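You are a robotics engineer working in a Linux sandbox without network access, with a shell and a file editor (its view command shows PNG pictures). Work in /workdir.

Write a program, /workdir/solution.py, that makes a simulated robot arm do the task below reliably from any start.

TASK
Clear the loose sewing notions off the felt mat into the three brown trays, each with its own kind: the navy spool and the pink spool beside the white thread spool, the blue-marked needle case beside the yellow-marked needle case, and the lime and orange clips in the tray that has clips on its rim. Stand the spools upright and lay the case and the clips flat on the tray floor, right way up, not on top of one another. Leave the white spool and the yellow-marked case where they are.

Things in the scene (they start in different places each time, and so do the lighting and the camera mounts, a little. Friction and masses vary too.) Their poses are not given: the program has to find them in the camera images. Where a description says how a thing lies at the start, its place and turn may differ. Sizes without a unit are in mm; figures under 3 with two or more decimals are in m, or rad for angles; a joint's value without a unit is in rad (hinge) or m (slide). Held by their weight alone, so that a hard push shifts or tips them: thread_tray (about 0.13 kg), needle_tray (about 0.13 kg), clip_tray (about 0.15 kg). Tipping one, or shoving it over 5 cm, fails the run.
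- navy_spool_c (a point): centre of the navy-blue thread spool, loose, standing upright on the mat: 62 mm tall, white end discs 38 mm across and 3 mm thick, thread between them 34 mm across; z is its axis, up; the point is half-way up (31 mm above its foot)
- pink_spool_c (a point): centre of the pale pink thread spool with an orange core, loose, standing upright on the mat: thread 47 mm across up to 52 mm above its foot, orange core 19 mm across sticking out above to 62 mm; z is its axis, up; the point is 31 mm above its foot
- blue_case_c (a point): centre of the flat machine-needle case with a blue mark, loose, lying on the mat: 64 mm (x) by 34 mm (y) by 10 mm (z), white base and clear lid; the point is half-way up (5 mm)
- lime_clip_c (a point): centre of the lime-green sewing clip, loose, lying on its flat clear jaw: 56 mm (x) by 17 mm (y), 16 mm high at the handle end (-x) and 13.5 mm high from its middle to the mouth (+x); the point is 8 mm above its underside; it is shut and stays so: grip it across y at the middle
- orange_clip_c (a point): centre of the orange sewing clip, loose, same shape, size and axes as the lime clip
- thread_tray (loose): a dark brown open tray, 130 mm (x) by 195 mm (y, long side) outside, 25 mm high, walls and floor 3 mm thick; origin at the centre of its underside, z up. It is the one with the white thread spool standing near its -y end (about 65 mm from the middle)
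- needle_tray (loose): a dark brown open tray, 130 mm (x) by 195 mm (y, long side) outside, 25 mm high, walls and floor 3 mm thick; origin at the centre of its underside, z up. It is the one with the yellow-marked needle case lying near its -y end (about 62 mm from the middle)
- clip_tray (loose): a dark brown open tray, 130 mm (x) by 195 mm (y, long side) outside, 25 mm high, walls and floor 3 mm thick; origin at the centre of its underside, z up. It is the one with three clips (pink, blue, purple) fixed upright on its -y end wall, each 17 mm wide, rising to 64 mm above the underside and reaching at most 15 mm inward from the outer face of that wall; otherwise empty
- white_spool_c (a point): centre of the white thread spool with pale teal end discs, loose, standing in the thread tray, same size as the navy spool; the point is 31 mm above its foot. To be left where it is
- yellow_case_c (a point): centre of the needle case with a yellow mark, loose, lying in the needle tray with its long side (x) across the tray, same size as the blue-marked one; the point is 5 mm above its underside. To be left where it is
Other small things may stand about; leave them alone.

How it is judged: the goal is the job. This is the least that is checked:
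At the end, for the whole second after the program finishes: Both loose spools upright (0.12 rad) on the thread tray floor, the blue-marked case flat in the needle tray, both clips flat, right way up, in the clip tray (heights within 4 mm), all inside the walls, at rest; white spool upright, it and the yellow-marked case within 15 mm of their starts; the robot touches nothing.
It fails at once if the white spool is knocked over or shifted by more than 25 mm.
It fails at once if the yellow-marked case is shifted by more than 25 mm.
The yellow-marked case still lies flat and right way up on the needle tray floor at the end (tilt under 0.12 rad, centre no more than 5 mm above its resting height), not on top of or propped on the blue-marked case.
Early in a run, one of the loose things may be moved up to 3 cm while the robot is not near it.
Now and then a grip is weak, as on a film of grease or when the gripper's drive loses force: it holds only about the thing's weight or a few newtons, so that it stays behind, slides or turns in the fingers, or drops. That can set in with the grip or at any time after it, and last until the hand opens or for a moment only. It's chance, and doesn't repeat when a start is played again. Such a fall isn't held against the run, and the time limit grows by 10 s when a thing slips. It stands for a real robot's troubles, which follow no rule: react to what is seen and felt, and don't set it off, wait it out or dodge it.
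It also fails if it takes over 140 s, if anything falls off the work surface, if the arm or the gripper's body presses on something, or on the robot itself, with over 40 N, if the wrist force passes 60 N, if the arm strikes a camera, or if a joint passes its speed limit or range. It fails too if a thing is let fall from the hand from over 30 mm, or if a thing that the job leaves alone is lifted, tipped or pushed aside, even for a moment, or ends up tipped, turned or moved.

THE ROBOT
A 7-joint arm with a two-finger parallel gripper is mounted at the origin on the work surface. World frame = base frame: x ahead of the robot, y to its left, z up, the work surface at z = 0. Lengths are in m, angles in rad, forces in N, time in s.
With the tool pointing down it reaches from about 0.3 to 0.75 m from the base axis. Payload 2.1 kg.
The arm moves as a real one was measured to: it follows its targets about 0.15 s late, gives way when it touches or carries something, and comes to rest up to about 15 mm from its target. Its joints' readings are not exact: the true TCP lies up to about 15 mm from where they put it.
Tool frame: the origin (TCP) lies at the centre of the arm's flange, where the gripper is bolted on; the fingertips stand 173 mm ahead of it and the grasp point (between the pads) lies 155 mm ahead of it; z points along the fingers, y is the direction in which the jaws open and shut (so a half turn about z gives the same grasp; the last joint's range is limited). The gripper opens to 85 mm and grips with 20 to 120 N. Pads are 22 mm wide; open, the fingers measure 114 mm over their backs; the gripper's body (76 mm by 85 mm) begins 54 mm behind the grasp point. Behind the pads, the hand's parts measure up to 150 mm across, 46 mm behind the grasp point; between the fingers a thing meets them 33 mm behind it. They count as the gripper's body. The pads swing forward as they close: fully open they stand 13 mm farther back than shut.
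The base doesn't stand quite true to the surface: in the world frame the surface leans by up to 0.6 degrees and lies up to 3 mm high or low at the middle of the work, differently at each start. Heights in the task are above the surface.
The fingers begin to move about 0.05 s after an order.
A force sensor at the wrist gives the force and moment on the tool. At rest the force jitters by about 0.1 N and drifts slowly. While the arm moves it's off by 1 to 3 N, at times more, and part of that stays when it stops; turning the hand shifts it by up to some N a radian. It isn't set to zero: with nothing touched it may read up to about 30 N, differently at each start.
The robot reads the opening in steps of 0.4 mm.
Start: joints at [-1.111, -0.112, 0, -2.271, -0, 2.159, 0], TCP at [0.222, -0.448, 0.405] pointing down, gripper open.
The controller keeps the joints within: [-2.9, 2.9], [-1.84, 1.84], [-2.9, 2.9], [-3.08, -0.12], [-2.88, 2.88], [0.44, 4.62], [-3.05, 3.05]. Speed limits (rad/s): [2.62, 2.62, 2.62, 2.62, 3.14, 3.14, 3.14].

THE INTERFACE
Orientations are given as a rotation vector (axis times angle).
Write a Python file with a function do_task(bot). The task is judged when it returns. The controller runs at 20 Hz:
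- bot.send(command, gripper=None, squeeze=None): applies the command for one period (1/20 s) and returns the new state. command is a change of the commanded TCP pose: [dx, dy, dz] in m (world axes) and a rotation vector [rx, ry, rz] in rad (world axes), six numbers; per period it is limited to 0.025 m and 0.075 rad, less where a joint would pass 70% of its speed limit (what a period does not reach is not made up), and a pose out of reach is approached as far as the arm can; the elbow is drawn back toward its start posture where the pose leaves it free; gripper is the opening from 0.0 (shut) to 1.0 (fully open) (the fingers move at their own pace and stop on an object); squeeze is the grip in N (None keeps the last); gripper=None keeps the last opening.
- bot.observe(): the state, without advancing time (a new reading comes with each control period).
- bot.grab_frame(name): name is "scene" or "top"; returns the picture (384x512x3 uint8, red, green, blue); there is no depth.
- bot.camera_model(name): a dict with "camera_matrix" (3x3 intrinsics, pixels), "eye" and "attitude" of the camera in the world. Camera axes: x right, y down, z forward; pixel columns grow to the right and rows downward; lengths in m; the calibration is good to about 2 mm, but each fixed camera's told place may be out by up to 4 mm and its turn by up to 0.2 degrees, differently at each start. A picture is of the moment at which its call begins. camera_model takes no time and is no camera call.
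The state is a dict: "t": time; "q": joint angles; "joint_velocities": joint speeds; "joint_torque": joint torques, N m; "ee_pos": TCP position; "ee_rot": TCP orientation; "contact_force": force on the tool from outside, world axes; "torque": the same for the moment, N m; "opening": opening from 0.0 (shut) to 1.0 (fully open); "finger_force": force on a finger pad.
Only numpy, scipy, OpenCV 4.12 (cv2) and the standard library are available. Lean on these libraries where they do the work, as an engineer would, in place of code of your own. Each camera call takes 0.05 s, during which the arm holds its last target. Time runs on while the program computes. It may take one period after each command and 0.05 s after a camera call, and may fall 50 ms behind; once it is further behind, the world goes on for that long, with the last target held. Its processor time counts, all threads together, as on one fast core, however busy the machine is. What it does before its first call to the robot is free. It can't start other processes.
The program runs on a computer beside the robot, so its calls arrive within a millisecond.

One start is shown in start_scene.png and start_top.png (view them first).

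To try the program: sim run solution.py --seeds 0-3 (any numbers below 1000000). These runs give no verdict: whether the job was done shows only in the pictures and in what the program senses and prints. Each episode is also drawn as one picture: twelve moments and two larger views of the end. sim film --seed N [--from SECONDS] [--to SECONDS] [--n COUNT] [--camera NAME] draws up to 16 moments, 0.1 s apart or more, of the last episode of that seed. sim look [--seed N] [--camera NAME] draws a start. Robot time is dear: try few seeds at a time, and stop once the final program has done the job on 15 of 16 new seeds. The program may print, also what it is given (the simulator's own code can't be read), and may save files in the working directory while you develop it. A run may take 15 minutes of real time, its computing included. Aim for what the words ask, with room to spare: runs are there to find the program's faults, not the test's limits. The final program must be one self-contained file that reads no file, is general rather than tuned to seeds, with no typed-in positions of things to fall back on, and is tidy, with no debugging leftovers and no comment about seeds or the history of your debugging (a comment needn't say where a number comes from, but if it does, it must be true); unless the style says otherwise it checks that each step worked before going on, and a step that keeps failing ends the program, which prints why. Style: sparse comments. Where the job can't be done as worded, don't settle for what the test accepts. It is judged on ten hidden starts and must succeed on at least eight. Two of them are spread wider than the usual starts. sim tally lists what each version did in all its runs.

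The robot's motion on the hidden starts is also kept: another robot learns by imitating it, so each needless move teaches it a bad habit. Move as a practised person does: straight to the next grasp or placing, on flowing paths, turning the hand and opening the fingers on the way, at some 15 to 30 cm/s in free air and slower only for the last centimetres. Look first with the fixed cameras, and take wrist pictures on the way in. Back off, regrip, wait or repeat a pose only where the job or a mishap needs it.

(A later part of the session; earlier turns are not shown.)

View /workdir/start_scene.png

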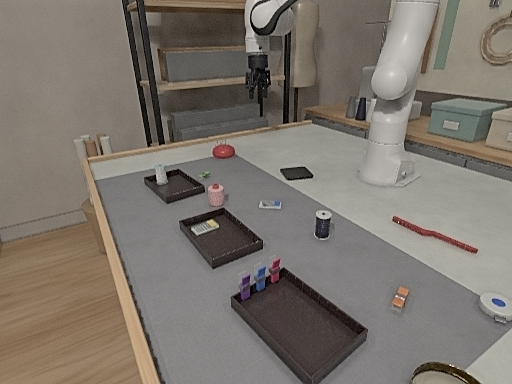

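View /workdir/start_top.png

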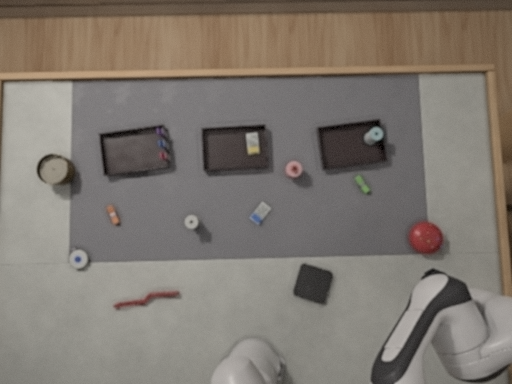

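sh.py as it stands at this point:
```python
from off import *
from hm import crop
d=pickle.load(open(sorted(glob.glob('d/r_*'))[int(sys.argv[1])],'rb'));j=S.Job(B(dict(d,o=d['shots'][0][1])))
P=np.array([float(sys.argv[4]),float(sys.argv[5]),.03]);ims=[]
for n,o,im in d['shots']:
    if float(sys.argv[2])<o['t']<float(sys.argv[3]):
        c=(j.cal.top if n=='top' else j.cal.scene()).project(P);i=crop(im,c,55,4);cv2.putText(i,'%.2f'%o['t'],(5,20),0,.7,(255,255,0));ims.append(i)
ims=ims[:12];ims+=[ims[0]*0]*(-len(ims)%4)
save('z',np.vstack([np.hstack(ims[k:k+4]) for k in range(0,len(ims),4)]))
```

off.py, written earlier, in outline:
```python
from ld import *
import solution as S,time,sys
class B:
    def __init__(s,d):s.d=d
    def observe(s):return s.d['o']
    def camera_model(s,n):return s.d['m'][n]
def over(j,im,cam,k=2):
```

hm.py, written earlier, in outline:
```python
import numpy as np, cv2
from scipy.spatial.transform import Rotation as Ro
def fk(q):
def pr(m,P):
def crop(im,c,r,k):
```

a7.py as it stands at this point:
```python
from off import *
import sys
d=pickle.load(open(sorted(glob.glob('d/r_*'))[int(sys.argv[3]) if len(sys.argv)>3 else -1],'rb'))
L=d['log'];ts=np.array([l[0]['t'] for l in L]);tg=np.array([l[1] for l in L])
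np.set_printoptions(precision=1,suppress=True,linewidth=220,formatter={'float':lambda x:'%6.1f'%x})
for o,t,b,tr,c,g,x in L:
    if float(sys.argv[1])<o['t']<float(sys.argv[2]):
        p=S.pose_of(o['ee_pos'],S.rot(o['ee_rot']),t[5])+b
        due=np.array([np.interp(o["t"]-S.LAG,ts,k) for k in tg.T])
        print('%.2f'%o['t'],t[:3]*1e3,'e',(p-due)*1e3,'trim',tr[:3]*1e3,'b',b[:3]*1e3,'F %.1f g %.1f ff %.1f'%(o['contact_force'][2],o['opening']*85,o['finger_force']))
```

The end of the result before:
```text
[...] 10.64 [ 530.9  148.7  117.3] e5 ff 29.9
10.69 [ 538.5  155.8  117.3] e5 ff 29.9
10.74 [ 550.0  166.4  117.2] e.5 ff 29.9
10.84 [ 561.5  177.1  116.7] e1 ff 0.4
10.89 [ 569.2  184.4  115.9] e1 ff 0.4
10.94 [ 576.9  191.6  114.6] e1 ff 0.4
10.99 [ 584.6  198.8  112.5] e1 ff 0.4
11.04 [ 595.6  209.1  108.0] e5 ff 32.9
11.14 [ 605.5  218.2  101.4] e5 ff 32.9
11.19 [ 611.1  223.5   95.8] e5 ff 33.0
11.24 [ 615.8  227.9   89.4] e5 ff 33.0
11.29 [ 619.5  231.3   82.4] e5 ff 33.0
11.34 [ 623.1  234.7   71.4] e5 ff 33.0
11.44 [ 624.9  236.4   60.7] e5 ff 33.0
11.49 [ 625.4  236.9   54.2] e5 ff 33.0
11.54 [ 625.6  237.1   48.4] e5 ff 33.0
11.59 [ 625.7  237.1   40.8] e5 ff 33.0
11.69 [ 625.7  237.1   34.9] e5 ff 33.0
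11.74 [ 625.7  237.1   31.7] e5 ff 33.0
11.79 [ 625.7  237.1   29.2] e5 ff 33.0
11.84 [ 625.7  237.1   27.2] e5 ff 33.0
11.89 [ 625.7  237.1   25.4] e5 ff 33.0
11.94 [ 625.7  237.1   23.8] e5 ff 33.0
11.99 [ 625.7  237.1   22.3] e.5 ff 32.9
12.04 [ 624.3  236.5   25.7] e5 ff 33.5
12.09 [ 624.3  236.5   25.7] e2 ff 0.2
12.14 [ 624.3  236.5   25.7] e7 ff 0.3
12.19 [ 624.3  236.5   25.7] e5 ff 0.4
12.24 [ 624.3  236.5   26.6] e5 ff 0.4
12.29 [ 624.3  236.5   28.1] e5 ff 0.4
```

```bash
cd /workdir; python3 sh.py 6 10.9 14.6 .5 .37; python3 - <<'E'
from off import *
from hm import crop
d=pickle.load(open(sorted(glob.glob('d/r_*'))[6],'rb'));j=S.Job(B(dict(d,o=d['shots'][0][1])));ims=[]
for n,o,im in d['shots']:
    if n=='scene' and 8<o['t']<17:
        c=j.cal.scene().project(o['ee_pos']-[0,0,.16]);i=crop(np.uint8(255*(im/255)**.6),c,40,6);cv2.putText(i,'%.2f'%o['t'],(5,20),0,.7,(255,255,0));ims.append(i)
ims+=[ims[0]*0]*(-len(ims)%4)
save('z',np.vstack([np.hstack(ims[k:k+4]) for k in range(0,len(ims),4)]))
E
python3 a7.py 11.9 15.3 6 | awk '{print $1,$(NF-4),$(NF-2),$NF}' | tr '\n' ';'; sim film --seed 6 --from 11.9 --to 13 --n 6
```

View /workdir/pics/z.png

```text
11.94 1.5 33.5 33.0;11.99 12.2 33.5 32.9;12.04 2.5 33.5 33.5;12.09 1.7 39.2 0.2;12.14 0.8 46.7 0.3;12.19 1.8 49.5 0.4;12.24 0.9 49.5 0.4;12.29 1.6 49.5 0.4;12.34 0.8 49.5 0.4;12.39 0.5 49.5 0.4;12.44 0.6 49.5 0.4;12.49 0.2 49.5 0.4;12.54 0.7 49.5 0.4;12.59 1.1 49.5 0.4;12.64 1.7 49.5 0.4;12.69 1.7 49.5 0.4;12.74 2.1 47.0 0.5;12.79 2.6 47.0 0.4;12.84 1.8 47.0 0.4;12.89 2.3 47.0 0.5;12.94 2.3 47.0 0.4;12.99 1.4 47.0 0.5;13.04 0.2 47.0 0.5;13.09 1.6 47.0 0.5;13.14 1.2 47.0 0.5;13.19 0.6 47.0 0.5;13.24 0.6 47.0 0.5;13.29 1.0 47.0 0.5;13.34 0.5 47.0 0.5;13.39 1.1 47.0 0.5;13.49 1.2 47.0 0.5;13.54 1.0 47.0 0.5;13.59 1.1 47.0 0.5;13.64 1.0 47.0 0.5;13.69 1.0 47.0 0.5;13.74 1.5 47.0 0.5;13.79 2.0 47.0 0.5;13.84 2.5 47.0 0.5;13.89 1.8 47.0 0.5;13.99 1.2 47.0 0.5;14.04 1.7 47.0 0.5;14.09 1.3 47.0 0.5;14.14 2.2 47.0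 0.5;14.19 2.1 47.0 0.5;14.29 2.3 47.0 0.5;14.34 2.6 47.0 0.4;14.39 2.5 47.0 0.4;14.44 1.5 47.0 0.5;14.49 2.6 47.0 0.4;14.54 2.1 47.0 0.5;14.64 0.5 47.0 0.5;14.69 1.2 47.0 0.5;14.74 1.5 47.0 0.0;14.79 1.2 47.0 0.0;14.89 4.1 47.0 0.0;14.94 2.1 47.0 0.0;14.99 9.5 47.0 0.0;15.04 7.5 47.0 0.0;15.09 9.3 47.0 0.0;15.14 12.0 47.0 0.0;15.19 10.5 47.0 0.0;15.24 2.2 47.0 0.0;15.29 1.4 47.0 0.0;picture: /workdir/pics/part_1_6.png
```

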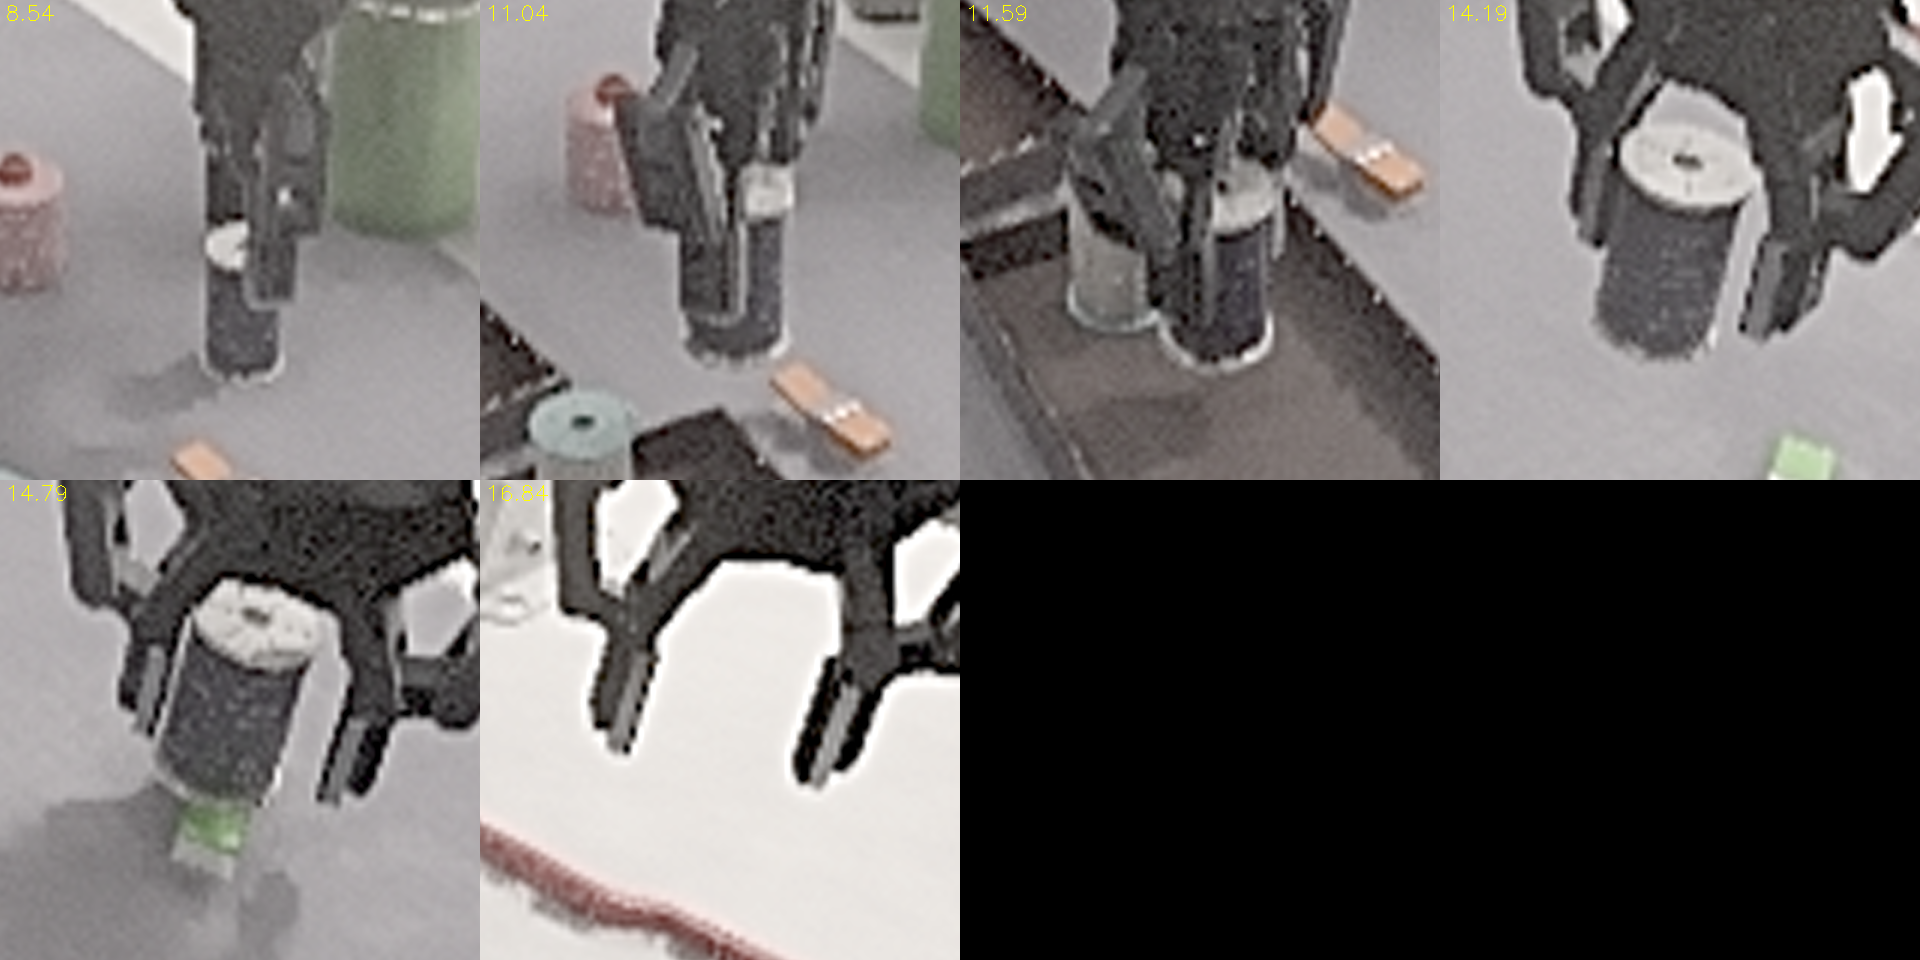

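```bash
cd /workdir; cat > a12.py <<'E'
from off import *
from hm import crop
rows=[]
for k,t,xy in ((4,12.5,(.662,.158)),(7,38.5,None),(7,46,None)):
    d=pickle.load(open(sorted(glob.glob('d/r_*'))[k],'rb'));d['o']=d['shots'][0][1];j=S.Job(B(d));w=j.world;w.survey(d['o'],d['shots'][0][2],d['shots'][1][2])
    o,top=[(o,im) for n,o,im in d['shots'] if n=='top' and o['t']>t][0];sc=[im for n,o,im in d['shots'] if n=='scene' and o['t']<t+4][-1]
    r=[]
    for th in w.things[5:]:
        f=w.search(th,top,w.arm_balls(o),(0,1,2));print(k,th.name,f)
        P=np.r_[f[0][1],.01];r+=[crop(top,w.top.project(P),20,11),crop(sc,j.cal.scene().project(P),20,11)]
    rows.append(np.hstack(r))
save('z',np.vstack(rows))
E
python3 a12.py
```

View /workdir/pics/z.png

```text
4 lime clip [(0.7501068711280823, array([0.661, 0.157]), np.float64(1.4463968515384826), 0), (0.7058380246162415, array([0.658, 0.158]), np.float64(1.4463968515384826), 1), (0.7508288025856018, array([0.663, 0.158]), np.float64(1.4463968515384826), 2)]
4 orange clip [(0.44212767481803894, array([ 0.674, -0.153]), np.float64(1.4014874980640617), 0), (0.3865300416946411, array([ 0.298, -0.528]), np.float64(1.7460760459353688), 1), (0.4317455291748047, array([ 0.617, -0.279]), np.float64(2.3268264805008125), 2)]
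7 lime clip [(0.8338401913642883, array([ 0.572, -0.335]), np.float64(1.3364494110631506), 0), (0.8302793502807617, array([ 0.569, -0.335]), np.float64(1.276914089639089), 1), (0.8276384472846985, array([ 0.573, -0.337]), np.float64(1.3523503845617844), 2)]
7 orange clip [(0.8809729218482971, array([ 0.517, -0.246]), np.float64(1.840809650062053), 0), (0.7221121191978455, array([ 0.522, -0.247]), np.float64(4.942369166625479), 1), (0.8838289380073547, array([ 0.519, -0.248]), np.float64(1.8435669663728191), 2)]
7 lime clip [(0.8472283482551575, array([ 0.572, -0.335]), np.float64(1.3289700048805253), 0), (0.851172149181366, array([ 0.569, -0.334]), np.float64(1.278764920536812), 1), (0.8401909470558167, array([ 0.573, -0.337]), np.float64(1.3455852010790408), 2)]
7 orange clip [(0.8816580772399902, array([ 0.517, -0.246]), np.float64(1.8398741547989628), 0), (0.725745677947998, array([ 0.522, -0.247]), np.float64(4.937088557758674), 1), (0.8848041892051697, array([ 0.518, -0.248]), np.float64(1.8406645302235505), 2)]
```

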